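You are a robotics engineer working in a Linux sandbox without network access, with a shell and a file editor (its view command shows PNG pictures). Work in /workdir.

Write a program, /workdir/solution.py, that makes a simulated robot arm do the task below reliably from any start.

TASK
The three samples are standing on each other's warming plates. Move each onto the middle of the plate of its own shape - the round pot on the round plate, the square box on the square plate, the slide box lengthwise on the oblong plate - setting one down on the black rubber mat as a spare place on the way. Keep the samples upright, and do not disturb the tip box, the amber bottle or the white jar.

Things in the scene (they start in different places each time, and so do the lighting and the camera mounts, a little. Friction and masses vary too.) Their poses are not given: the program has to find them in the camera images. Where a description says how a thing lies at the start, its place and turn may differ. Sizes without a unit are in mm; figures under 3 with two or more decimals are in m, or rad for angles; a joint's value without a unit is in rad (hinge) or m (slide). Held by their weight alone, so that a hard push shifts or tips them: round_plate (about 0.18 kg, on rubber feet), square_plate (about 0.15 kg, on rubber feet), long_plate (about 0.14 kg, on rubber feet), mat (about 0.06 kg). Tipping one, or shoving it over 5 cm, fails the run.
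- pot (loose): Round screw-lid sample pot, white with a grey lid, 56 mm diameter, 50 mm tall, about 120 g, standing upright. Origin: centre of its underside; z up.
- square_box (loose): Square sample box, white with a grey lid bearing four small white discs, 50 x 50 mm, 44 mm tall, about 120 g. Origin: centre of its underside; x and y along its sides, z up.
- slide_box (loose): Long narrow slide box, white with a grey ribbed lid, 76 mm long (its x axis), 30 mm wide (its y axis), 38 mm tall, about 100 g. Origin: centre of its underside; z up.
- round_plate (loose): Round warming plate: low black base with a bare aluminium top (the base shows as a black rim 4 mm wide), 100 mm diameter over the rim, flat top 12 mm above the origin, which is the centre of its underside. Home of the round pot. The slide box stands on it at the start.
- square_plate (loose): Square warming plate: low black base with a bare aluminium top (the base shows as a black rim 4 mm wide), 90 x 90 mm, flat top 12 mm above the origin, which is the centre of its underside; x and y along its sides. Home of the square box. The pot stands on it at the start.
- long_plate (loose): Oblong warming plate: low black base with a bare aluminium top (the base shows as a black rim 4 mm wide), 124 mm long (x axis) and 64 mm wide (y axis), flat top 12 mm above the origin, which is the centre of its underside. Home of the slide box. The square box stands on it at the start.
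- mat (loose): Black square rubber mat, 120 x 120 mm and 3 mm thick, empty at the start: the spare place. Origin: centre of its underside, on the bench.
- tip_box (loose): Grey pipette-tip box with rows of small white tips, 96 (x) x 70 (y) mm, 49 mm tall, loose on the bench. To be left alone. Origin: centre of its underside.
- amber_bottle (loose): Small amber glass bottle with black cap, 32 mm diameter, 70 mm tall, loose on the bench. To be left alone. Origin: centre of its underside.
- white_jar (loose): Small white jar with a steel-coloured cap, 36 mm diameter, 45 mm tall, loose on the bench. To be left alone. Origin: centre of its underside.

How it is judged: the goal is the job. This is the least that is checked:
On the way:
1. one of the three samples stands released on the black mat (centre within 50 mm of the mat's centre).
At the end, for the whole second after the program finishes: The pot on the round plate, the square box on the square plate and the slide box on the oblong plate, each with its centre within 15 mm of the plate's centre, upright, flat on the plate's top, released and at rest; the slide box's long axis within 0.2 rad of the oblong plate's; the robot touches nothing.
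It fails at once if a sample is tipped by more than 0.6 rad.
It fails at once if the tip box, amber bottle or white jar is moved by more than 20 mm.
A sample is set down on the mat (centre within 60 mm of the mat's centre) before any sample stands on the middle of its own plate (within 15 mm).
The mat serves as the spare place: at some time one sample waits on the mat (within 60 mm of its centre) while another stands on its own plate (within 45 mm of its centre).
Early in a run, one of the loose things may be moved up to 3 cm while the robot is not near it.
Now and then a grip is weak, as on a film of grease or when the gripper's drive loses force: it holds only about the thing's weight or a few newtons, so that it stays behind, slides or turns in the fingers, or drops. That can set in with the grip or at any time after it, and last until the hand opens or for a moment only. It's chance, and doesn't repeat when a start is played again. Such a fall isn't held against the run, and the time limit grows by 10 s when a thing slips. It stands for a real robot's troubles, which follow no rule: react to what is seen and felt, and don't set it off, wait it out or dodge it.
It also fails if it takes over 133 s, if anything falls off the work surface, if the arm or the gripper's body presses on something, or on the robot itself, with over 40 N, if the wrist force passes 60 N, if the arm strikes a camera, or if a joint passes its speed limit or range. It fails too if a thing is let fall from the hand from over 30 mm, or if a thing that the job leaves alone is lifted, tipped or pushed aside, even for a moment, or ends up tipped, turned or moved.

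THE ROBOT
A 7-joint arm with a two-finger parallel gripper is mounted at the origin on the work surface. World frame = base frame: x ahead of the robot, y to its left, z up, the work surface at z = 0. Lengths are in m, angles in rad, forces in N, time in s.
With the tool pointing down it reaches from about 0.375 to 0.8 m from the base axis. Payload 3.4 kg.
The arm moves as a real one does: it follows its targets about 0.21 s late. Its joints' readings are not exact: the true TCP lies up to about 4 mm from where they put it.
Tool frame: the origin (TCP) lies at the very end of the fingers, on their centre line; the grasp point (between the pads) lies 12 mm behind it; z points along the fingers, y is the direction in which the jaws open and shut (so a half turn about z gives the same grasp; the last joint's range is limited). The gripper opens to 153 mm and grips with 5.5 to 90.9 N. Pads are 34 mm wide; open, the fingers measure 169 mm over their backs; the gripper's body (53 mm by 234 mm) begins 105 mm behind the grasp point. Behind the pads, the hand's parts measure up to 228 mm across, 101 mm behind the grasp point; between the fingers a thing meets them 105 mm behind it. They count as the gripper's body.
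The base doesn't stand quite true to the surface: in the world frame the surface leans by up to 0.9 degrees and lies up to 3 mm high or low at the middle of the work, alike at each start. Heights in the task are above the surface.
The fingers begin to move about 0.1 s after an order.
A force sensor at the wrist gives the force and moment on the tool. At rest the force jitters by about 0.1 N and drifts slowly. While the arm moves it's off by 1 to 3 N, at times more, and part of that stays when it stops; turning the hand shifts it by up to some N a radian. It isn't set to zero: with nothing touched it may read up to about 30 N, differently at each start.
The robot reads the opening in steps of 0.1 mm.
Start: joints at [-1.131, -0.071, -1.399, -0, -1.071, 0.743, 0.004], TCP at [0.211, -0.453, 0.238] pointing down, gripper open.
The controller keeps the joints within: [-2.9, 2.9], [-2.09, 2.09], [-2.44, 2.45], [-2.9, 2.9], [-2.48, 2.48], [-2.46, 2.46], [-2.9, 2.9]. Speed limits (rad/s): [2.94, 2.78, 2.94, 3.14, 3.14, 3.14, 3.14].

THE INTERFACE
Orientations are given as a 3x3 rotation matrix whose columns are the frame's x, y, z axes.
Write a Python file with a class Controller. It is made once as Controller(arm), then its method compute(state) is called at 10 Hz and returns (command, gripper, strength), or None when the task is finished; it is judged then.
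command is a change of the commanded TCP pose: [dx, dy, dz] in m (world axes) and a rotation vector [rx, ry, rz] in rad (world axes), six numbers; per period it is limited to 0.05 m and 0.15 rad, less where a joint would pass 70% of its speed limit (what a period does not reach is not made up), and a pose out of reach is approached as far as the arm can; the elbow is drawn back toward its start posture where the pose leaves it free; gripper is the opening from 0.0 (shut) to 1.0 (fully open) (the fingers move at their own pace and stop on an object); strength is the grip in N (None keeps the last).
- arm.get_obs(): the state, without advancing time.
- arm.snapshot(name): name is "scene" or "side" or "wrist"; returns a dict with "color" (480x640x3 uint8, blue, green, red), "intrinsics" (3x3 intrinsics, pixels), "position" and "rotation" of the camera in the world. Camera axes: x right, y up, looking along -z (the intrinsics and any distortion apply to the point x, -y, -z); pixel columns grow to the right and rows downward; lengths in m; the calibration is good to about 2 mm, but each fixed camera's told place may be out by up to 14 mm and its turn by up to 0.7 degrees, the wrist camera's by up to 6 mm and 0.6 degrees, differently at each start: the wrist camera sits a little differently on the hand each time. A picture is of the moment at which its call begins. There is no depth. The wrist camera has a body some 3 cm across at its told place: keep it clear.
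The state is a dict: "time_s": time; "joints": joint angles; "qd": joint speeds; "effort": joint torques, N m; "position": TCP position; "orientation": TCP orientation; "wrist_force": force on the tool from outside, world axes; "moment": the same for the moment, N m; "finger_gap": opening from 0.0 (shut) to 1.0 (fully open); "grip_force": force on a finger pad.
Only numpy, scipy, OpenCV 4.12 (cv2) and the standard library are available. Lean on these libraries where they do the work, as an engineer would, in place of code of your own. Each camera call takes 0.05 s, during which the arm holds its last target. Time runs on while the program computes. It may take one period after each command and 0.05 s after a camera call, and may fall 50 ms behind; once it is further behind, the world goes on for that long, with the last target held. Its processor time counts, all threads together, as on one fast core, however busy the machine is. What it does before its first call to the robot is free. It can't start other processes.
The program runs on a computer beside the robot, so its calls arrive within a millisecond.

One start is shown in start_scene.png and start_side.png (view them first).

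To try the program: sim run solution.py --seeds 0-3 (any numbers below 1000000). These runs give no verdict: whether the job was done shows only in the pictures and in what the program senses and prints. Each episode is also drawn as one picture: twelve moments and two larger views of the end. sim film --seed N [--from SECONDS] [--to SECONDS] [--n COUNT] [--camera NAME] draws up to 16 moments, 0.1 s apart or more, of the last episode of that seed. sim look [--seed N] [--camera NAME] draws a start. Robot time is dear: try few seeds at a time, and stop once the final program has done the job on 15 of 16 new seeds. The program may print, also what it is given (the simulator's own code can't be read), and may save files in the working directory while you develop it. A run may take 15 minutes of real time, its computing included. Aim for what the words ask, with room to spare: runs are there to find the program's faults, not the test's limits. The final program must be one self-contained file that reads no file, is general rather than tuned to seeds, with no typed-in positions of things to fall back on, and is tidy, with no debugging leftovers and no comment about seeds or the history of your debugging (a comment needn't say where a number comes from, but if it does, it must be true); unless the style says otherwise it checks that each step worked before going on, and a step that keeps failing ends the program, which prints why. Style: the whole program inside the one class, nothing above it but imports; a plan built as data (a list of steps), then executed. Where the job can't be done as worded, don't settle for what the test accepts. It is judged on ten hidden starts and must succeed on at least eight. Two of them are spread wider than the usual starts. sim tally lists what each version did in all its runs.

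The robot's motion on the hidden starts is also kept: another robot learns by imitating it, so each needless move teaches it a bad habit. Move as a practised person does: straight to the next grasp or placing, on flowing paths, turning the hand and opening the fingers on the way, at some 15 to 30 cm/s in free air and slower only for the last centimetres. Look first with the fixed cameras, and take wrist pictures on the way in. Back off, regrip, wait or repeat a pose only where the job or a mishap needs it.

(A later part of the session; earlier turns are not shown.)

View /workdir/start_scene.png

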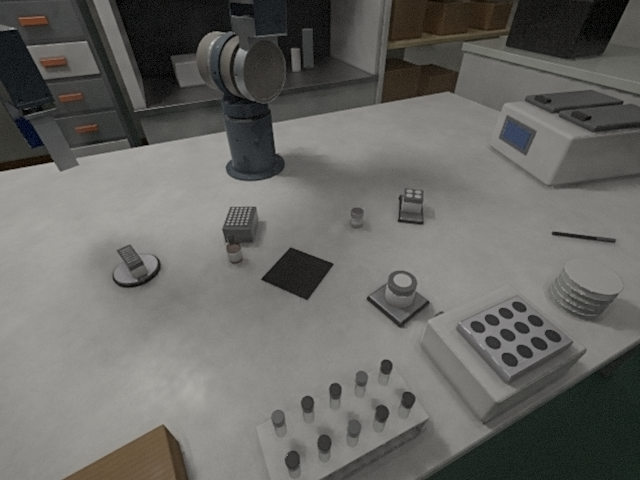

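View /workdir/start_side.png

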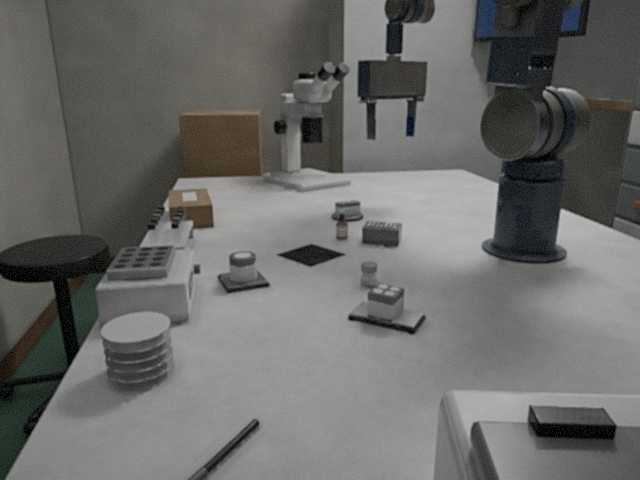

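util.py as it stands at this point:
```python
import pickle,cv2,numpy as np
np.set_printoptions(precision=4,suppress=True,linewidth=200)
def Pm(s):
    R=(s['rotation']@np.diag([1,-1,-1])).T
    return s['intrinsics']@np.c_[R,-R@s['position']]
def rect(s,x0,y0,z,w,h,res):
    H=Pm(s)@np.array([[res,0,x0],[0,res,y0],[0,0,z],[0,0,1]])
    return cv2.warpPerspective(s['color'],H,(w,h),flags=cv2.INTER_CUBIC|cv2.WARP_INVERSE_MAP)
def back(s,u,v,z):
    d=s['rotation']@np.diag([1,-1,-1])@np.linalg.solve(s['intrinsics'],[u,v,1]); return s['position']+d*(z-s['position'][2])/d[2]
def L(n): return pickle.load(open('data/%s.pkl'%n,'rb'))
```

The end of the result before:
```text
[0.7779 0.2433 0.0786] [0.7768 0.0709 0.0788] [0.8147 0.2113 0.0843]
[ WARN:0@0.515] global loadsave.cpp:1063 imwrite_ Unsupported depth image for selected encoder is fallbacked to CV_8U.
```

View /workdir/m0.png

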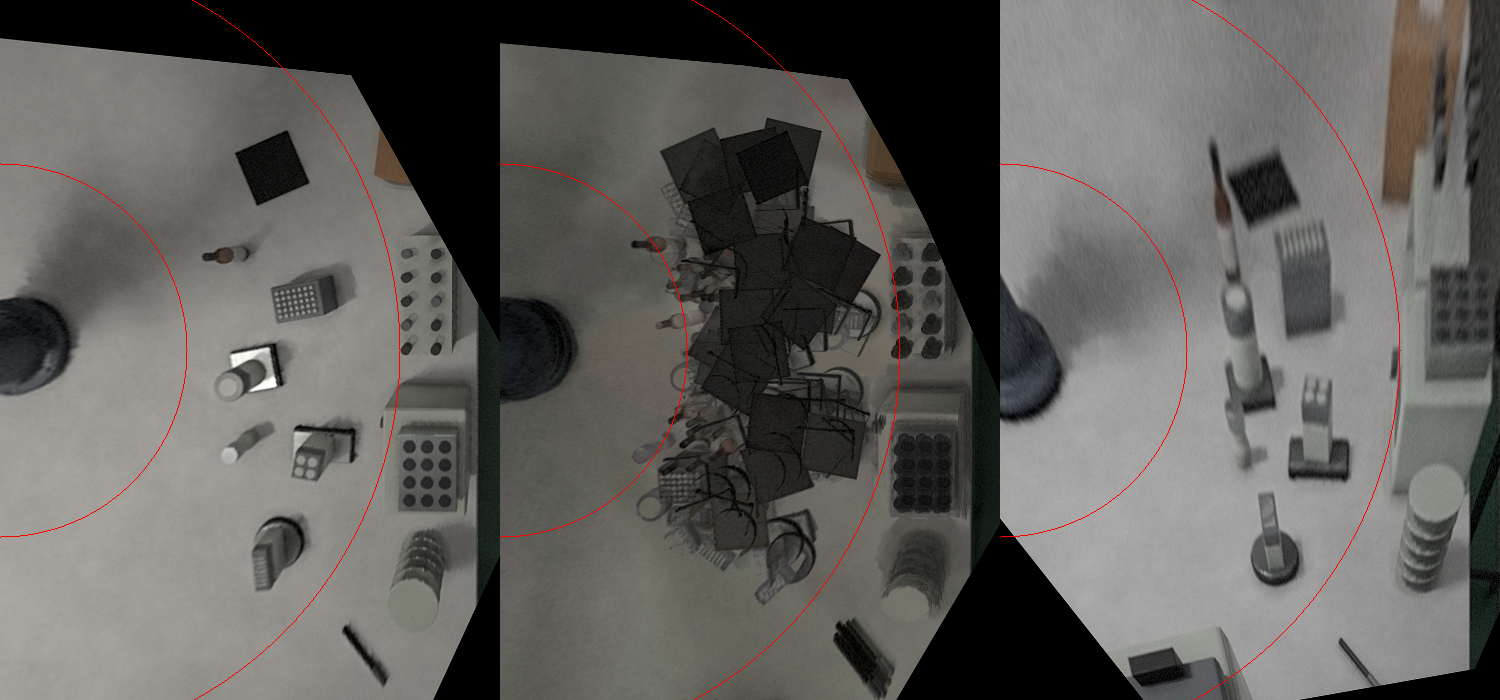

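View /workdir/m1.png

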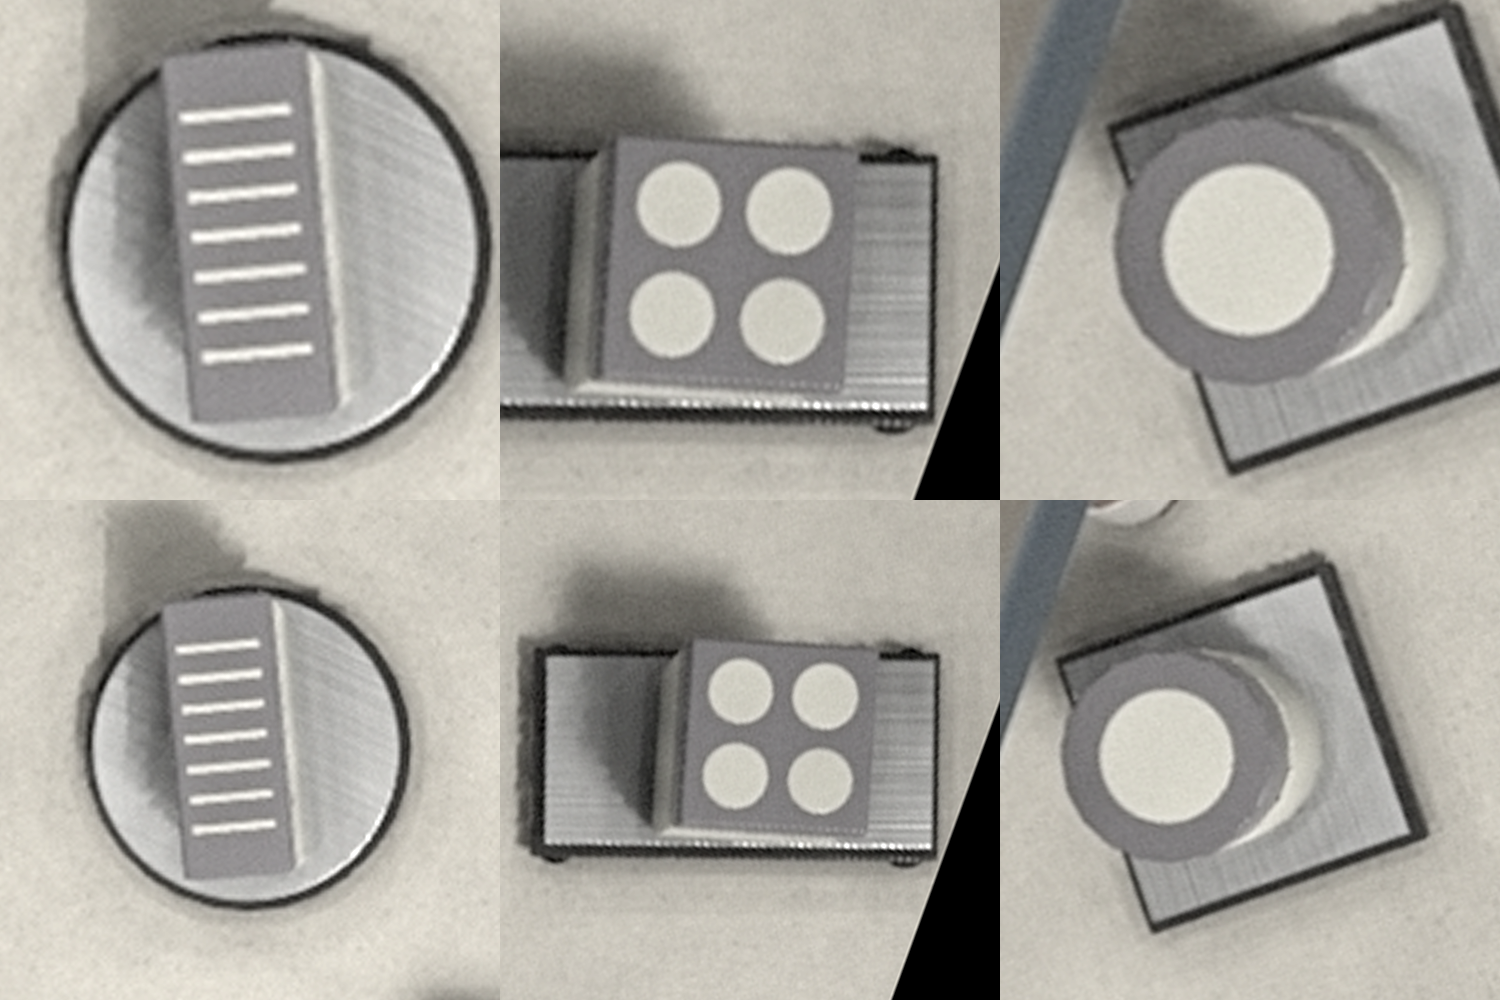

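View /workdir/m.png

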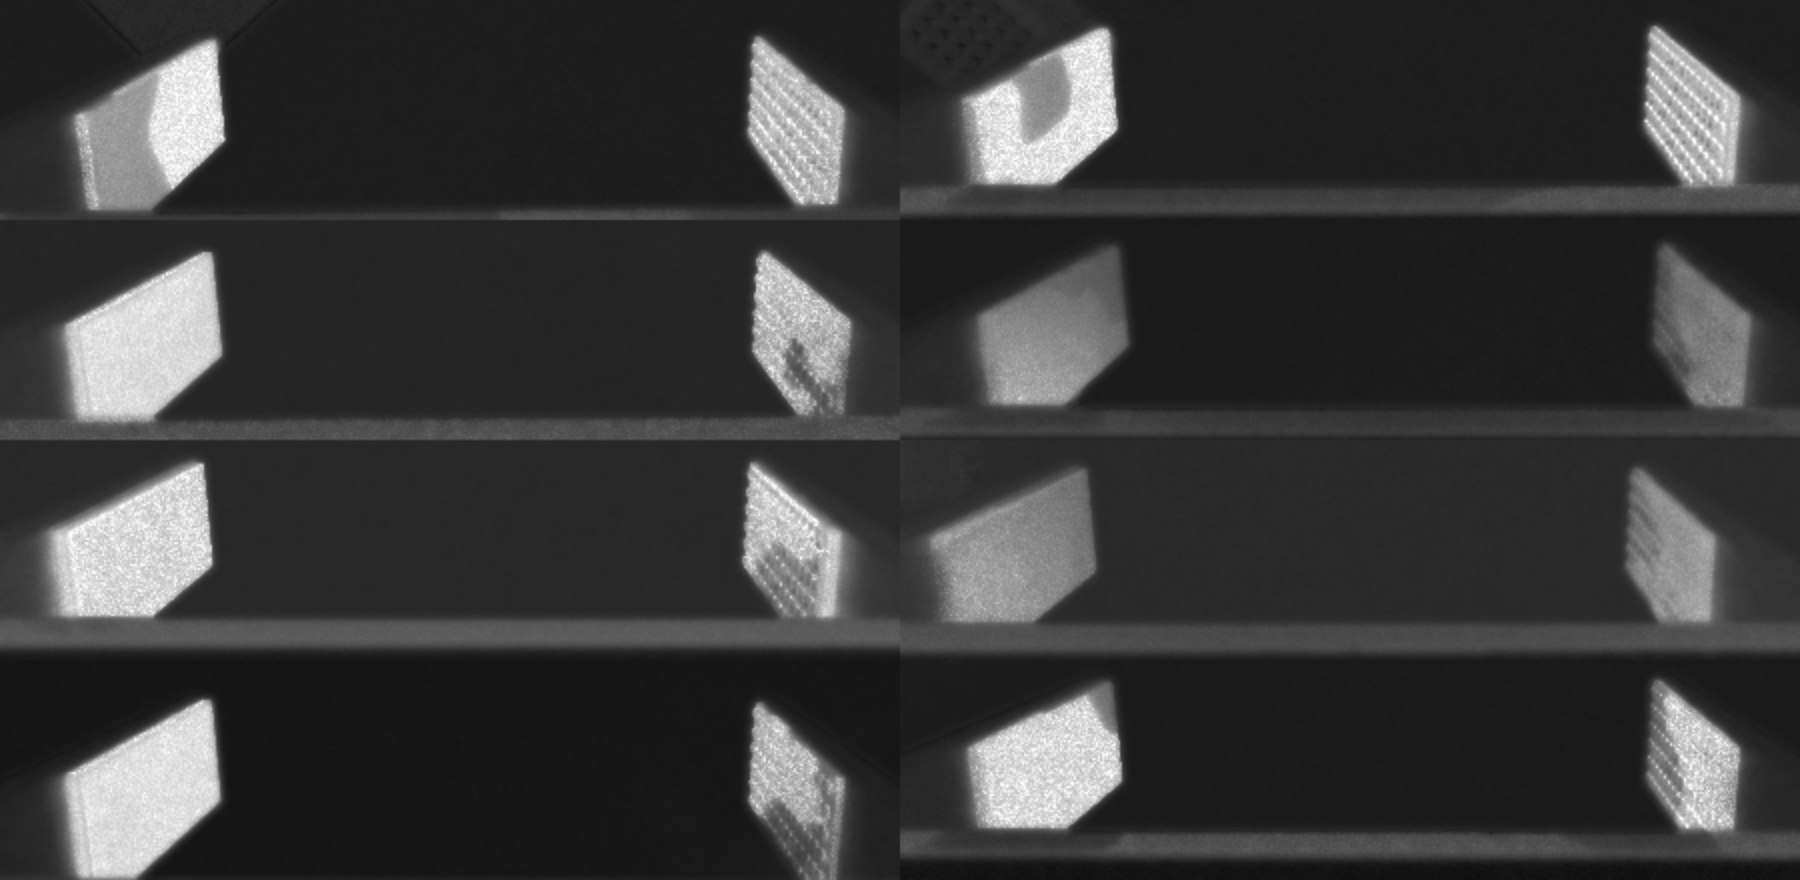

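```bash
cd /workdir; python3 - <<'E'
from util import *
# pad corners in the tool frame (told camera), over all starts
res=[];rows=[]
for i in range(24):
    d=L('s%02d'%i); s=d['wrist']; st=d['state']
    w=cv2.GaussianBlur(s['color'].astype(np.float32),(0,0),0.7)
    b=(w[...,0]-w[...,2])/(w.sum(2)/3+20); b-=np.median(b[:240])
    m=(b>0.2).astype(np.uint8)
    g=w.mean(2); rr=[]
    for c in (20,220,320,380): 
        p=g[325:365,c-8:c+8].mean(1); k=np.argmin(np.diff(p)); rr.append(325+k+.5)
    rows.append(rr); m[int(rr[2])-3:]=0
    n,lab,stt,_=cv2.connectedComponentsWithStats(m); o=np.argsort(-stt[1:,4])[:2]+1; o=o[np.argsort(stt[o,0])]
    T=dict(intrinsics=s['intrinsics'],position=st['orientation'].T@(s['position']-st['position']),rotation=st['orientation'].T@s['rotation'])
    r=[]
    for k,sg in zip(o,(1,-1)):
        v,u=np.nonzero(lab==k)
        for dv in (np.array([sg*.5,-1]),np.array([sg*1,.55]),np.array([-sg*.8,-1])):
            j=np.argmax(u*dv[0]+v*dv[1]); X=back(T,u[j],v[j],0)
            if dv[0]*sg<0: X=T['position']+(X-T['position'])*(sg*.0765-T['position'][1])/(X[1]-T['position'][1])
            r.append(X)
    res.append(r)
res=np.array(res)*1000; print(res.mean(0),res.std(0),sep='\n'); print(np.array(rows).T)
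E
```

```text
[[-13.3048  78.9048   0.    ]
 [ 17.1478  78.6825  -0.    ]
 [-16.5065  76.5    -65.5113]
 [-11.8481 -79.4148   0.    ]
 [ 19.434  -79.8108   0.    ]
 [-15.791  -76.5    -22.4484]]
[[ 2.4178  2.7413  0.    ]
 [ 2.6173  2.7259  0.    ]
 [ 2.5889  0.      4.2293]
 [ 6.8863  3.9175  0.    ]
 [ 4.2706  4.4338  0.    ]
 [ 4.0086  0.     15.6083]]
[[346.5 339.5 341.5 332.5 361.5 348.5 339.5 332.5 334.5 333.5 336.5 339.5 329.5 334.5 340.5 330.5 345.5 325.5 349.5 333.5 332.5 325.5 334.5 341.5]
 [344.5 339.5 342.5 332.5 338.5 331.5 338.5 331.5 335.5 333.5 335.5 340.5 328.5 335.5 340.5 331.5 346.5 361.5 349.5 335.5 331.5 325.5 333.5 342.5]
 [343.5 338.5 343.5 332.5 345.5 329.5 338.5 330.5 336.5 333.5 335.5 341.5 328.5 336.5 340.5 331.5 346.5 330.5 350.5 335.5 331.5 325.5 333.5 343.5]
 [343.5 338.5 343.5 331.5 359.5 363.5 337.5 330.5 336.5 333.5 334.5 341.5 328.5 336.5 340.5 331.5 346.5 325.5 350.5 335.5 331.5 325.5 333.5 343.5]]
```

```bash
cd /workdir; cat > per.py <<'E'
import cv2, numpy as np
from scipy.spatial.transform import Rotation
class Per:
    def __init__(self):
        cv2.setNumThreads(1)
        o=self.outline
        self.edges = {
         'pot': np.vstack([o((.034,),.050,1)]),
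         'square_box': np.vstack([o((.017,),.044,1,at=(x,y)) for x in (-.011,.011) for y in (-.011,.011)]),
         'slide_box': np.vstack([o((.002,.022),.038,1,at=(.008*k,0)) for k in range(-3,4)]),
         'round_plate': o((.092,),.012,1),
         'square_plate': o((.082,.082),.012,1),
         'long_plate': o((.116,.056),.012,1),
         'mat': o((.12,.12),.003,-1),
         'tip_box': o((.096,.070),.045,-1,foot=0),
         'amber_bottle': o((.015,),.070,-1,foot=.056),
         'white_jar': o((.036,),.045,-1,foot=.035),
        }
        self.rims = {
         'pot': o((.056,),.050,-1,foot=.038),
         'square_box': o((.05,.05),.044,-1,foot=.035),
         'slide_box': o((.076,.03),.038,-1,foot=.029),
         'round_plate': o((.1,),.009,-1,foot=.001),
         'square_plate': o((.09,.09),.009,-1,foot=.001),
         'long_plate': o((.124,.064),.009,-1,foot=.001),
        }
        self.period=dict(pot=0,square_box=np.pi/2,slide_box=np.pi,round_plate=0,square_plate=np.pi/2,long_plate=np.pi,mat=np.pi/2,tip_box=np.pi,amber_bottle=0,white_jar=0)
    @staticmethod
    def outline(size,z,sign,at=(0,0),foot=None,step=.002):
        """rows x y z nx ny foot"""
        if len(size)==1:
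            a=np.linspace(0,2*np.pi,int(np.pi*size[0]/step),endpoint=False)
            n=np.c_[np.cos(a),np.sin(a)]; p=n*size[0]/2
        else:
            p=[];n=[]
            for k in (0,1):
                c=max(1,int(size[1-k]/step)); t=((np.arange(c)+.5)/c-.5)*size[1-k]
                for s in (-1,1):
                    q=np.zeros((c,2)); q[:,k]=s*size[k]/2; q[:,1-k]=t; p.append(q)
                    q=np.zeros((c,2)); q[:,k]=s; n.append(q)
            p=np.vstack(p);n=np.vstack(n)
        one=np.ones(len(p))
        return np.c_[p+at,z*one,-sign*n,(z if foot is None else foot)*one]
    @staticmethod
    def view(s):
        R=(s['rotation']*[1,-1,-1]).T
        g=cv2.cvtColor(s['color'].astype(np.float32),cv2.COLOR_BGR2GRAY)
        return dict(P=s['intrinsics']@np.c_[R,-R@s['position']],eye=s['position'],grey=g,free=np.ones(g.shape,np.uint8))
    @staticmethod
    def project(v,X):
        h=X@v['P'][:,:3].T+v['P'][:,3]; return h[:,:2]/h[:,2:]
    @staticmethod
    def posed(e,pose,eye):
        c,s=np.cos(pose[3]),np.sin(pose[3]); R=np.array([[c,s],[-s,c]])
        xy=e[:,:2]@R+pose[:2]; n=e[:,3:5]@R
        near=np.sum(n*(eye[:2]-xy),1)>0
        return np.c_[xy,pose[2]+np.where(near,e[:,5],e[:,2])],np.c_[n,np.zeros(len(n))]
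    def match(self,v,e,centre,reach,yaws,res):
        z=centre[2]+e[:,2].max(); eye=v['eye']
        k=int(np.hypot(e[:,0],e[:,1]).max()/res*1.0+.012/res)
        h=(np.ones(2)*reach/res).astype(int); size=tuple(2*(h+k)+1); x0=centre[:2]-(h+k)*res
        H=v['P']@np.array([[res,0,x0[0]],[0,res,x0[1]],[0,0,z],[0,0,1]])
        fl=cv2.INTER_LINEAR|cv2.WARP_INVERSE_MAP
        im=cv2.GaussianBlur(np.log(cv2.warpPerspective(v['grey'],H,size,flags=fl,borderMode=cv2.BORDER_REPLICATE)+10),(0,0),.6)
        free=cv2.warpPerspective(v['free'],H,size,flags=cv2.INTER_NEAREST|cv2.WARP_INVERSE_MAP).astype(np.float32)
        gx,gy=cv2.Sobel(im,-1,1,0,scale=1/8),cv2.Sobel(im,-1,0,1,scale=1/8)
        w=free/np.sqrt(gx*gx+gy*gy+self.soft**2); gx*=w; gy*=w
        best=np.full((2*h[1]+1,2*h[0]+1),-1,np.float32); turn=np.zeros_like(best)
        for a in yaws:
            X,n=self.posed(e,np.r_[centre[:3],a],eye)
            q=eye[:2]+(X[:,:2]-eye[:2])*((z-eye[2])/(X[:,2:]-eye[2]))
            q=np.clip((q-centre[:2])/res+k,0,2*k-.01); i=q.astype(int); f=q-i
            T=np.zeros((2*k+1,2*k+1,2),np.float32)
            for dx in (0,1):
                for dy in (0,1):
                    np.add.at(T,(i[:,1]+dy,i[:,0]+dx),n[:,:2]*(np.abs(1-dx-f[:,:1])*np.abs(1-dy-f[:,1:]))/len(e))
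            sc=cv2.matchTemplate(gx,T[...,0].copy(),cv2.TM_CCORR)+cv2.matchTemplate(gy,T[...,1].copy(),cv2.TM_CCORR)
            turn[sc>best]=a; best=np.maximum(best,sc)
        return best,turn,centre[:2]-h*res
    soft=.06
    def peaks(self,v,e,centre,reach,yaws,res,n=1):
        best,turn,x0=self.match(v,e,centre,reach,yaws,res); out=[]
        for _ in range(n):
            _,sc,_,(i,j)=cv2.minMaxLoc(best)
            out.append((sc,np.r_[x0+res*np.array([i,j]),centre[2],turn[j,i]]))
            cv2.circle(best,(i,j),int(.04/res),-1,-1)
        return out
    def yaws(self,n,step): 
        p=self.period[n]; return np.arange(0,p-1e-6,step) if p else [0.]
    def full(self,n): return np.vstack([self.edges[n],self.rims[n]]) if n in self.rims else self.edges[n]
E
cat > t1.py <<'E'
from util import *; from per import Per; import time
p=Per(); ims=[]
on=dict(round_plate='slide_box',square_plate='pot',long_plate='square_box')
for i in range(24):
    d=L('s%02d'%i); s=d['scene']; v=p.view(s); v['grey']=(v['grey']+p.view(d['scene2'])['grey'])/2; im=cv2.resize(s['color'],None,fx=1.5,fy=1.5); t=time.time(); line=''
    for n in ('round_plate','square_plate','long_plate','mat','tip_box','amber_bottle','white_jar'):
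        c=[]
        for sc,q in p.peaks(v,p.full(n),np.array([.54,0,0]),np.array([.26,.58]),p.yaws(n,np.pi/18),.003,5):
            sc,q=p.peaks(v,p.full(n),q,.01,q[3]+np.array([-.08,0,.08]),.002)[0]; s2=0;q2=None
            if n in on: s2,q2=p.peaks(v,p.full(on[n]),q+[0,0,.012,0],.02,p.yaws(on[n],np.pi/18),.002)[0]
            c.append((sc+s2,sc,s2,q,q2))
        c.sort(key=lambda r:-r[0]); line+=' | %s %.2f+%.2f/%.2f+%.2f'%(n[:3],*c[0][1:3],*c[1][1:3])
        for m,q in ((n,c[0][3]),(on.get(n),c[0][4])):
            if m:
                for u in p.project(v,p.posed(p.full(m),q,v['eye'])[0])[::2]: im[int(np.clip(u[1]*1.5+.75,0,719)),int(np.clip(u[0]*1.5+.75,0,959))]=(0,0,255) if m==n else (0,255,0)
    print(i,'%.2f'%(time.time()-t),line); ims.append(im[200:570,110:750])
for k in range(2): cv2.imwrite('m%d.png'%k,np.vstack([np.hstack(ims[k*12+i*3:k*12+i*3+3]) for i in range(4)]))
E
python3 t1.py
```

View /workdir/m0.png

```text
0 0.60  | rou 0.65+0.48/0.20+0.22 | squ 0.52+0.90/0.39+0.43 | lon 0.58+0.69/0.41+0.44 | mat 0.97+0.00/0.46+0.00 | tip 0.59+0.00/0.48+0.00 | amb 0.89+0.00/0.60+0.00 | whi 0.72+0.00/0.57+0.00
1 0.57  | rou 0.47+0.40/0.30+0.23 | squ 0.60+0.67/0.44+0.46 | lon 0.51+0.84/0.40+0.37 | mat 0.93+0.00/0.48+0.00 | tip 0.77+0.00/0.61+0.00 | amb 0.88+0.00/0.68+0.00 | whi 0.60+0.00/0.58+0.00
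2 0.58  | rou 0.48+0.56/0.23+0.32 | squ 0.56+0.78/0.37+0.43 | lon 0.60+0.81/0.40+0.39 | mat 0.94+0.00/0.46+0.00 | tip 0.68+0.00/0.54+0.00 | amb 0.85+0.00/0.79+0.00 | whi 0.78+0.00/0.60+0.00
3 0.57  | rou 0.49+0.49/0.27+0.22 | squ 0.47+0.87/0.39+0.45 | lon 0.48+0.83/0.34+0.49 | mat 0.94+0.00/0.47+0.00 | tip 0.75+0.00/0.54+0.00 | amb 0.90+0.00/0.67+0.00 | whi 0.83+0.00/0.63+0.00
4 0.56  | rou 0.53+0.28/0.23+0.26 | squ 0.60+0.91/0.40+0.46 | lon 0.55+0.83/0.40+0.42 | mat 0.95+0.00/0.43+0.00 | tip 0.70+0.00/0.69+0.00 | amb 0.85+0.00/0.63+0.00 | whi 0.73+0.00/0.52+0.00
5 0.51  | rou 0.59+0.43/0.21+0.24 | squ 0.65+0.88/0.41+0.54 | lon 0.53+0.76/0.43+0.42 | mat 0.96+0.00/0.47+0.00 | tip 0.68+0.00/0.62+0.00 | amb 0.91+0.00/0.66+0.00 | whi 0.61+0.00/0.57+0.00
6 0.47  | rou 0.56+0.53/0.23+0.26 | squ 0.59+0.82/0.48+0.38 | lon 0.62+0.85/0.39+0.40 | mat 0.94+0.00/0.51+0.00 | tip 0.69+0.00/0.65+0.00 | amb 0.80+0.00/0.63+0.00 | whi 0.63+0.00/0.61+0.00
7 0.44  | rou 0.50+0.39/0.16+0.25 | squ 0.53+0.89/0.32+0.42 | lon 0.67+0.85/0.43+0.41 | mat 0.97+0.00/0.54+0.00 | tip 0.66+0.00/0.59+0.00 | amb 0.89+0.00/0.69+0.00 | whi 0.76+0.00/0.55+0.00
8 0.43  | rou 0.54+0.41/0.16+0.25 | squ 0.45+0.83/0.40+0.38 | lon 0.63+0.75/0.37+0.37 | mat 0.90+0.00/0.45+0.00 | tip 0.61+0.00/0.46+0.00 | amb 0.85+0.00/0.67+0.00 | whi 0.65+0.00/0.55+0.00
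9 0.42  | rou 0.56+0.43/0.23+0.22 | squ 0.49+0.89/0.41+0.43 | lon 0.60+0.81/0.40+0.43 | mat 0.95+0.00/0.53+0.00 | tip 0.75+0.00/0.65+0.00 | amb 0.89+0.00/0.76+0.00 | whi 0.70+0.00/0.60+0.00
10 0.48  | rou 0.54+0.30/0.23+0.20 | squ 0.60+0.84/0.40+0.46 | lon 0.47+0.76/0.36+0.51 | mat 0.94+0.00/0.43+0.00 | tip 0.73+0.00/0.65+0.00 | amb 0.79+0.00/0.66+0.00 | whi 0.59+0.00/0.57+0.00
11 0.41  | rou 0.60+0.40/0.25+0.29 | squ 0.55+0.92/0.41+0.46 | lon 0.59+0.87/0.41+0.46 | mat 0.97+0.00/0.45+0.00 | tip 0.71+0.00/0.64+0.00 | amb 0.70+0.00/0.63+0.00 | whi 0.69+0.00/0.63+0.00
12 0.42  | rou 0.45+0.52/0.29+0.22 | squ 0.56+0.87/0.39+0.43 | lon 0.57+0.82/0.40+0.42 | mat 0.94+0.00/0.43+0.00 | tip 0.66+0.00/0.61+0.00 | amb 0.82+0.00/0.68+0.00 | whi 0.67+0.00/0.64+0.00
13 0.42  | rou 0.53+0.47/0.25+0.26 | squ 0.61+0.81/0.46+0.40 | lon 0.62+0.90/0.40+0.38 | mat 0.93+0.00/0.47+0.00 | tip 0.92+0.00/0.66+0.00 | amb 0.92+0.00/0.68+0.00 | whi 0.58+0.00/0.56+0.00
14 0.39  | rou 0.48+0.54/0.23+0.30 | squ 0.51+0.87/0.37+0.42 | lon 0.53+0.71/0.40+0.35 | mat 0.94+0.00/0.44+0.00 | tip 0.51+0.00/0.49+0.00 | amb 0.78+0.00/0.70+0.00 | whi 0.79+0.00/0.54+0.00
15 0.41  | rou 0.43+0.39/0.25+0.25 | squ 0.50+0.89/0.41+0.46 | lon 0.46+0.87/0.39+0.54 | mat 0.95+0.00/0.67+0.00 | tip 0.65+0.00/0.60+0.00 | amb 0.93+0.00/0.63+0.00 | whi 0.57+0.00/0.56+0.00
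16 0.41  | rou 0.46+0.53/0.22+0.26 | squ 0.56+0.68/0.38+0.38 | lon 0.54+0.83/0.32+0.56 | mat 0.89+0.00/0.46+0.00 | tip 0.97+0.00/0.48+0.00 | amb 0.80+0.00/0.57+0.00 | whi 0.77+0.00/0.65+0.00
17 0.45  | rou 0.58+0.37/0.21+0.23 | squ 0.61+0.78/0.42+0.46 | lon 0.51+0.85/0.43+0.47 | mat 0.94+0.00/0.44+0.00 | tip 0.72+0.00/0.70+0.00 | amb 0.92+0.00/0.75+0.00 | whi 0.74+0.00/0.65+0.00
18 0.40  | rou 0.68+0.47/0.24+0.20 | squ 0.51+0.84/0.40+0.38 | lon 0.54+0.73/0.38+0.42 | mat 0.92+0.00/0.42+0.00 | tip 0.87+0.00/0.68+0.00 | amb 0.93+0.00/0.62+0.00 | whi 0.73+0.00/0.65+0.00
19 0.41  | rou 0.57+0.39/0.30+0.14 | squ 0.38+0.91/0.38+0.42 | lon 0.72+0.67/0.38+0.55 | mat 0.97+0.00/0.48+0.00 | tip 0.76+0.00/0.43+0.00 | amb 0.79+0.00/0.79+0.00 | whi 0.84+0.00/0.59+0.00
20 0.41  | rou 0.46+0.39/0.20+0.33 | squ 0.70+0.89/0.39+0.45 | lon 0.65+0.86/0.45+0.61 | mat 0.94+0.00/0.44+0.00 | tip 0.78+0.00/0.64+0.00 | amb 0.91+0.00/0.72+0.00 | whi 0.71+0.00/0.61+0.00
21 0.47  | rou 0.53+0.35/0.24+0.23 | squ 0.74+0.75/0.39+0.52 | lon 0.47+0.80/0.46+0.34 | mat 0.96+0.00/0.54+0.00 | tip 0.67+0.00/0.58+0.00 | amb 0.80+0.00/0.75+0.00 | whi 0.81+0.00/0.58+0.00
22 0.43  | rou 0.44+0.41/0.21+0.20 | squ 0.64+0.85/0.35+0.41 | lon 0.58+0.76/0.42+0.38 | mat 0.94+0.00/0.46+0.00 | tip 0.70+0.00/0.61+0.00 | amb 0.84+0.00/0.70+0.00 | whi 0.64+0.00/0.61+0.00
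23 0.65  | rou 0.49+0.49/0.24+0.26 | squ 0.56+0.81/0.40+0.42 | lon 0.53+0.88/0.39+0.35 | mat 0.96+0.00/0.49+0.00 | tip 0.64+0.00/0.60+0.00 | amb 0.73+0.00/0.61+0.00 | whi 0.84+0.00/0.58+0.00
```

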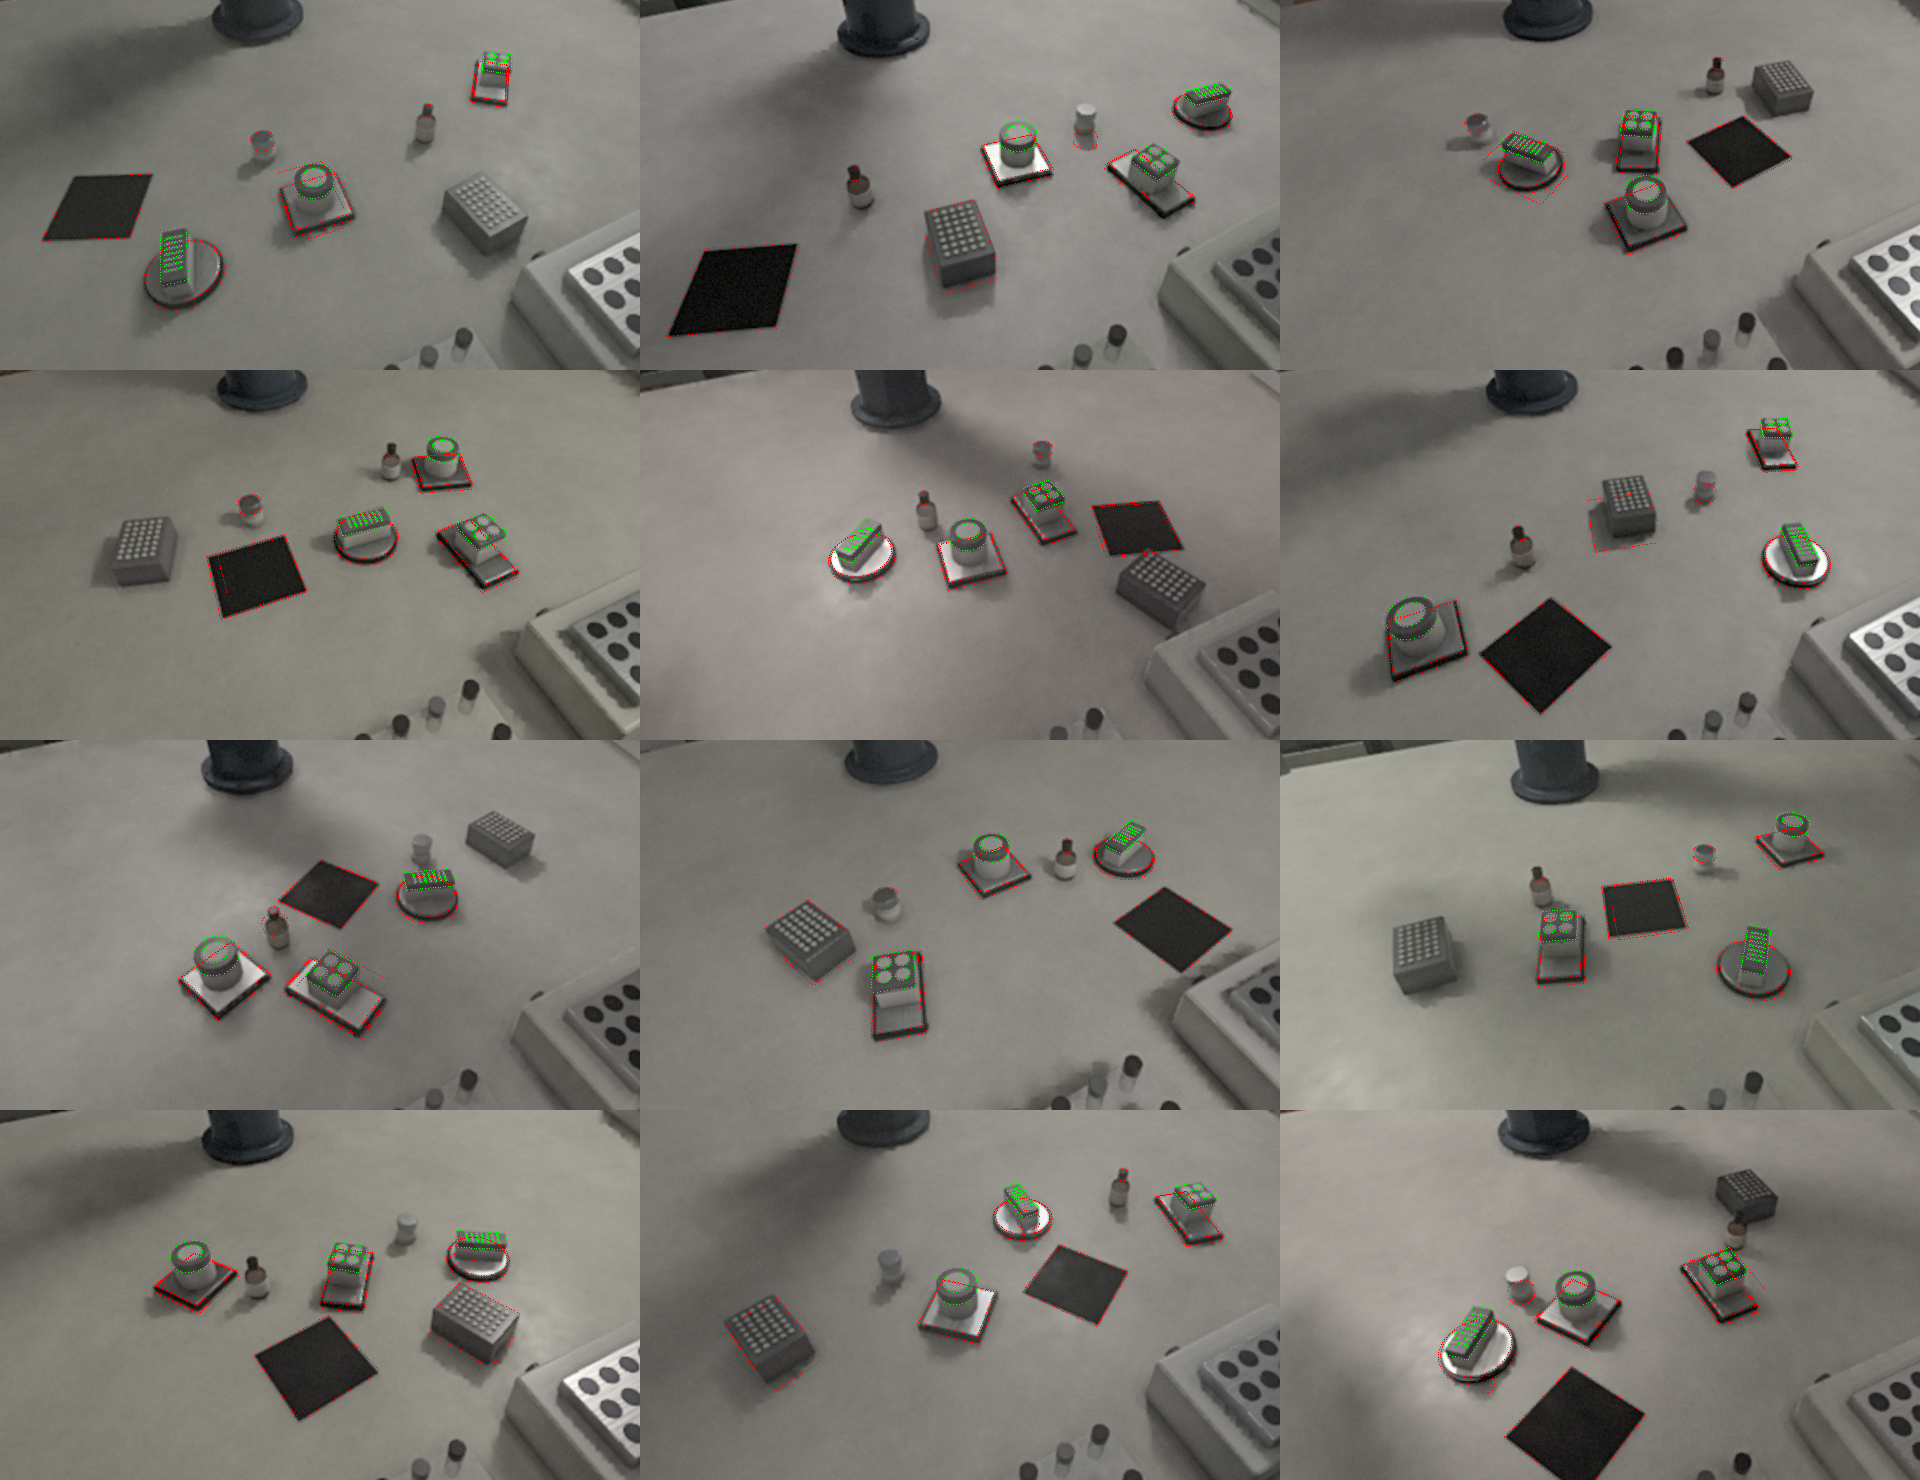

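```bash
cd /workdir; python3 - <<'E'
from util import *
log,pics=L('f01'); P=[p for o,p in pics]; out=[]
for i,u,v,z,r in ((9,327,101,.049,.00025),(7,255,255,.07,.00015),(11,190,238,.045,.00015)):
    c=back(P[i],u,v,z); out.append(cv2.convertScaleAbs(rect(P[i],c[0]-250*r,c[1]-250*r,z,500,500,r),alpha=1.4))
cv2.imwrite('m1.png',np.hstack(out))
def corners(s):
    w=cv2.GaussianBlur(s['color'].astype(np.float32),(0,0),0.8)
    b=w[...,0]-w[...,2]; b-=np.median(b[:240]); b[:235]=0;b[322:]=0
    r=[]
    for half,sg in ((slice(0,290),1),(slice(290,640),-1)):
        c=np.zeros_like(b); c[:,half]=b[:,half]
        m=(c>0.5*np.percentile(c[c>0.3*c.max()],30)).astype(np.uint8)
        n,lab,stt,_=cv2.connectedComponentsWithStats(m); v,u=np.nonzero(lab==np.argmax(stt[1:,4])+1)
        for dv in (np.array([sg*.7,-1]),np.array([sg*1,.4])):
            j=np.argsort(u*dv[0]+v*dv[1])[-5:]; r.append((u[j].mean(),v[j].mean()))
    return np.array(r)
res=[]
for i in range(24):
    d=L('s%02d'%i); s=d['wrist']; st=d['state']
    T=dict(intrinsics=s['intrinsics'],position=st['orientation'].T@(s['position']-st['position']),rotation=st['orientation'].T@s['rotation'])
    c=corners(s); res.append([back(T,*q,0) for q in c]); print(i,c.ravel().round(1),(c-corners(d['wrist2'])).ravel().round(1))
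res=np.array(res)*1000; print(res.mean(0),res.std(0),sep='\n'); print((res[:,1]-res[:,0]).std(0),(res[:,3]-res[:,2]).std(0))
E
```

View /workdir/m1.png

```text
0 [157.4 259.8 161.6 309.6 427.6 258.8 424.2 309.8] [ 0.   0.   0.2 -0.6  0.2  0.2  0.   0. ]
1 [147.2 258.8 152.6 307.6 418.  256.2 414.8 308.2] [ 0.   0.   0.   0.   0.  -0.2  0.2  0. ]
2 [159.2 259.8 163.6 307.  425.8 260.8 422.4 310. ] [ 0.   0.   0.   0.   0.   0.  -0.4 -1. ]
3 [153.4 253.8 158.2 304.  425.6 253.8 422.4 305. ] [ 0.   0.   0.   0.4  0.   0.  -0.4 -1. ]
4 [158.4 250.8 163.6 298.  290.8 316.4 290.2 319.8] [0. 0. 0. 0. 0. 0. 0. 0.]
5 [288.2 311.4 288.8 317.6 290.8 309.4 290.2 318.8] [ 0.   1.   0.  -0.2  0.   0.   0.   0. ]
6 [153.8 256.8 159.6 306.6 429.6 255.8 426.6 308.2] [ 0.   0.   0.2 -0.6  0.   0.   0.4  1. ]
7 [151.6 256.2 156.6 305.  423.4 254.2 418.8 303.2] [ 0.   0.   0.   0.   0.6 -0.6  0.   0. ]
8 [152.4 255.8 156.6 304.6 422.6 255.8 418.6 308.2] [-0.2  0.2  0.   0.   0.   0.   0.   0. ]
9 [157.6 253.2 163.6 302.  430.6 251.8 425.8 302.2] [0. 0. 0. 0. 0. 0. 0. 0.]
10 [151.2 258.8 155.6 306.6 416.4 256.2 413.2 306.2] [0. 0. 0. 0. 0. 0. 0. 0.]
11 [162.4 259.8 167.6 308.  427.6 259.8 423.8 309.2] [ 0.   0.   0.   0.   0.   0.   0.  -0.4]
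12 [149.4 251.2 154.6 302.6 425.  251.2 421.  302. ] [-0.2  0.   0.   0.  -0.6  0.4 -0.6 -1.2]
13 [158.4 253.8 164.2 303.  432.4 254.2 428.2 305.2] [ 0.   0.  -0.4  1.   0.   0.  -0.2 -0.2]
14 [156.2 257.8 161.6 306.6 426.4 257.6 423.8 309. ] [-0.2  0.   0.   0.  -0.6  0.4  0.   0. ]
15 [141.  254.4 146.6 305.  416.6 254.8 412.8 304.2] [ 0.2  0.6  0.  -0.6  0.   0.  -0.4 -1. ]
16 [151.4 259.8 157.  309.  425.  259.4 420.8 310.6] [ 0.   0.  -0.6  1.   0.   0.2 -0.6 -1.2]
17 [149.8 248.8 155.6 297.6 426.6 248.8 422.2 301.2] [0.  0.  0.  0.6 0.  0.  0.  0. ]
18 [154.2 260.8 159.2 309.6 427.6 260.8 423.8 312.2] [0. 0. 0. 0. 0. 0. 0. 0.]
19 [149.4 252.8 154.8 302.8 419.6 254.8 415.8 305.2] [0.  0.  0.2 0.2 0.  0.  0.  0. ]
20 [155.2 253.8 158.2 304.6 426.6 253.2 421.8 304.6] [ 0.8  0.   0.  -0.4  0.6  0.   0.2 -0.6]
21 [154.2 251.8 160.  299.8 427.6 249.8 422.8 300.6] [ 0.   0.   0.4 -0.8  0.   0.   0.   0. ]
22 [158.4 256.8 163.2 305.  425.6 254.8 421.8 304.2] [ 0.   0.  -0.4  1.   0.   0.   0.   0. ]
23 [153.2 257.8 158.2 307.6 427.8 258.8 424.2 309.8] [ 0.   0.   0.   0.  -0.8  0.   0.4  1. ]
[[-11.5846  75.6506   0.    ]
 [ 17.3796  75.4575  -0.    ]
 [-10.2043 -71.3215   0.    ]
 [ 18.6746 -70.7906  -0.    ]]
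[[ 7.1081 15.5846  0.    ]
 [ 2.5898 15.6139  0.    ]
 [ 9.9537 21.7409  0.    ]
 [ 3.0202 21.7146  0.    ]]
[5.2552 0.408  0.    ] [7.5221 0.3406 0.    ]
```

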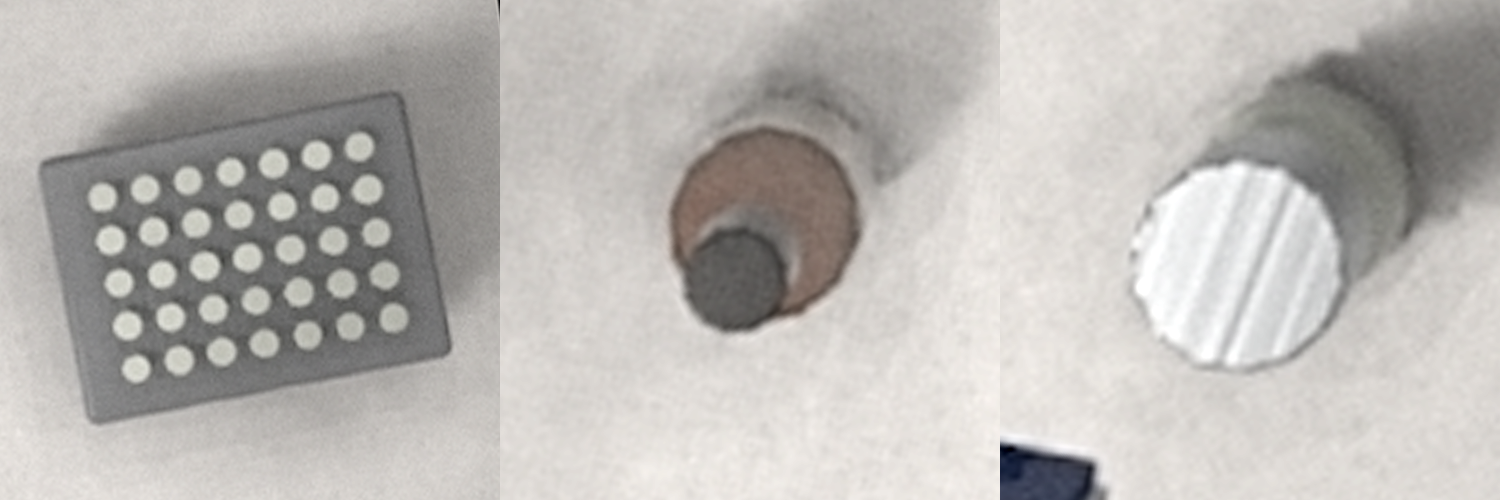

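```bash
cd /workdir; cat > t2.py <<'E'
from util import *
def corners(s):
    w=cv2.GaussianBlur(s['color'].astype(np.float32),(0,0),0.8)
    w/=np.median(w[:240:4,::4],axis=(0,1))
    b=w[...,0]-w[...,2]
    r=[]
    for (u0,u1),sg in (((110,190),1),((390,460),-1)):
        c=b[235:322,u0:u1]
        m=(c>0.4*np.percentile(c,85)).astype(np.uint8)
        n,lab,stt,_=cv2.connectedComponentsWithStats(m); v,u=np.nonzero(lab==np.argmax(stt[1:,4])+1)
        for dv in (np.array([sg*.7,-1]),np.array([sg*1,.4])):
            j=np.argsort(u*dv[0]+v*dv[1])[-5:]; r.append((u[j].mean()+u0,v[j].mean()+235))
    return np.array(r)
res=[]
for i in range(24):
    d=L('s%02d'%i); s=d['wrist']; st=d['state']
    T=dict(intrinsics=s['intrinsics'],position=st['orientation'].T@(s['position']-st['position']),rotation=st['orientation'].T@s['rotation'])
    c=corners(s); res.append([back(T,*q,0) for q in c]); print(i,c.ravel().round(1),(c-corners(d['wrist2'])).ravel().round(1))
res=np.array(res)*1000; print(res.mean(0),res.std(0),sep='\n'); print((res[:,1]-res[:,0]).std(0),(res[:,3]-res[:,2]).std(0))
E
python3 t2.py
```

```text
0 [156.4 260.2 161.2 309.6 426.4 259.2 423.8 309.6] [-0.2  0.   0.  -0.2  0.   0.   0.   0. ]
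1 [147.2 258.8 153.2 306.8 417.6 255.8 414.4 309. ] [ 0.   0.   0.  -0.4  0.   0.   0.4  0.6]
2 [158.4 258.8 164.  306.8 425.6 260.8 422.4 311. ] [-0.6 -0.6  0.4 -0.8  0.   0.   0.2  0.2]
3 [152.6 254.2 158.2 304.2 425.2 253.8 421.8 305.2] [-0.4  0.   0.4  0.   0.2 -0.4  0.   0.4]
4 [158.4 250.8 163.6 298.6 422.  249.4 418.8 299. ] [ 0.   0.   0.4 -0.4  0.4  0.2  0.4  1. ]
5 [159.  244.2 163.2 293.6 426.4 245.6 423.6 296.2] [ 0.   0.   0.   0.4 -0.6  0.2  0.2  1.2]
6 [154.4 256.8 160.2 306.6 430.  256.  426.8 309. ] [ 0.   0.   0.   0.   0.6 -0.2  0.6  1.2]
7 [152.  256.4 157.  304.8 423.6 254.8 418.8 304. ] [0.4 0.2 0.  0.  0.  0.  0.  0. ]
8 [152.  255.4 156.6 304.  422.2 256.2 417.4 308. ] [-0.4  0.   0.4 -1.   0.   0.  -0.4 -0.2]
9 [157.2 253.8 162.8 301.6 430.2 252.2 426.4 303. ] [ 0.   0.   0.  -0.2  0.   0.  -0.4 -1.2]
10 [150.8 258.8 156.  306.  416.6 256.8 413.8 309.2] [ 0.   0.  -0.2 -0.2 -0.4  0.6 -0.4 -0.4]
11 [162.  260.2 167.6 308.  427.  259.2 423.8 311.2] [0.2 0.4 0.  0.  0.  0.  0.2 0. ]
12 [150.  251.2 155.2 302.  425.  251.2 421.6 303.2] [ 0.6  0.4  0.   0.  -0.4  0.6  0.2  0.2]
13 [158.6 254.2 164.2 303.2 431.8 254.8 427.8 305.2] [ 0.   0.   0.   0.4 -0.4  0.  -0.6 -1.2]
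14 [156.2 257.8 161.6 306.  426.4 257.2 423.4 308.4] [ 0.6  0.6  0.  -0.6  0.   0.   0.   0. ]
15 [141.2 253.8 147.2 304.6 416.6 254.8 412.8 304.6] [-0.2  0.   0.  -0.4  0.   0.   0.  -0.4]
16 [152.2 259.8 157.2 310.  424.  259.2 420.6 312.4] [ 0.   0.   0.   0.   0.   0.  -1.2 -1.2]
17 [150.2 248.8 155.2 299.  426.6 248.8 422.2 301.2] [-0.2  0.   0.   0.   0.   0.   0.   0. ]
18 [154.4 260.8 159.2 310.6 426.6 261.6 423.8 314.2] [-0.2 -0.4  0.   0.   0.   0.   0.   0. ]
19 [149.6 252.6 155.2 302.2 419.6 254.8 416.8 306.6] [-0.4 -0.6  0.   0.   0.   0.  -0.4 -1.2]
20 [153.8 253.8 158.2 303.8 424.6 254.8 421.8 307.2] [-0.6 -0.6  0.   0.   0.   0.   1.   2. ]
21 [153.6 252.6 160.2 298.8 427.6 249.8 422.8 302.2] [ 0.   0.   0.2 -0.2  0.6 -0.2  0.   0. ]
22 [158.  256.4 164.2 303.2 425.2 254.8 421.8 305.2] [-0.4 -0.4  0.  -0.4  0.   0.   0.   0. ]
23 [152.4 256.8 158.2 307.2 427.6 258.8 423.8 310.2] [ 0.2  0.   0.4 -0.6  0.   0.   0.   0.2]
[[-13.3051  78.7934   0.    ]
 [ 16.6277  78.427    0.    ]
 [-13.4413 -77.5837   0.    ]
 [ 18.08   -77.2727   0.    ]]
[[2.3436 2.5531 0.    ]
 [2.4684 2.6267 0.    ]
 [2.3132 2.2662 0.    ]
 [2.6743 2.3161 0.    ]]
[0.7845 0.372  0.    ] [0.7614 0.3949 0.    ]
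```

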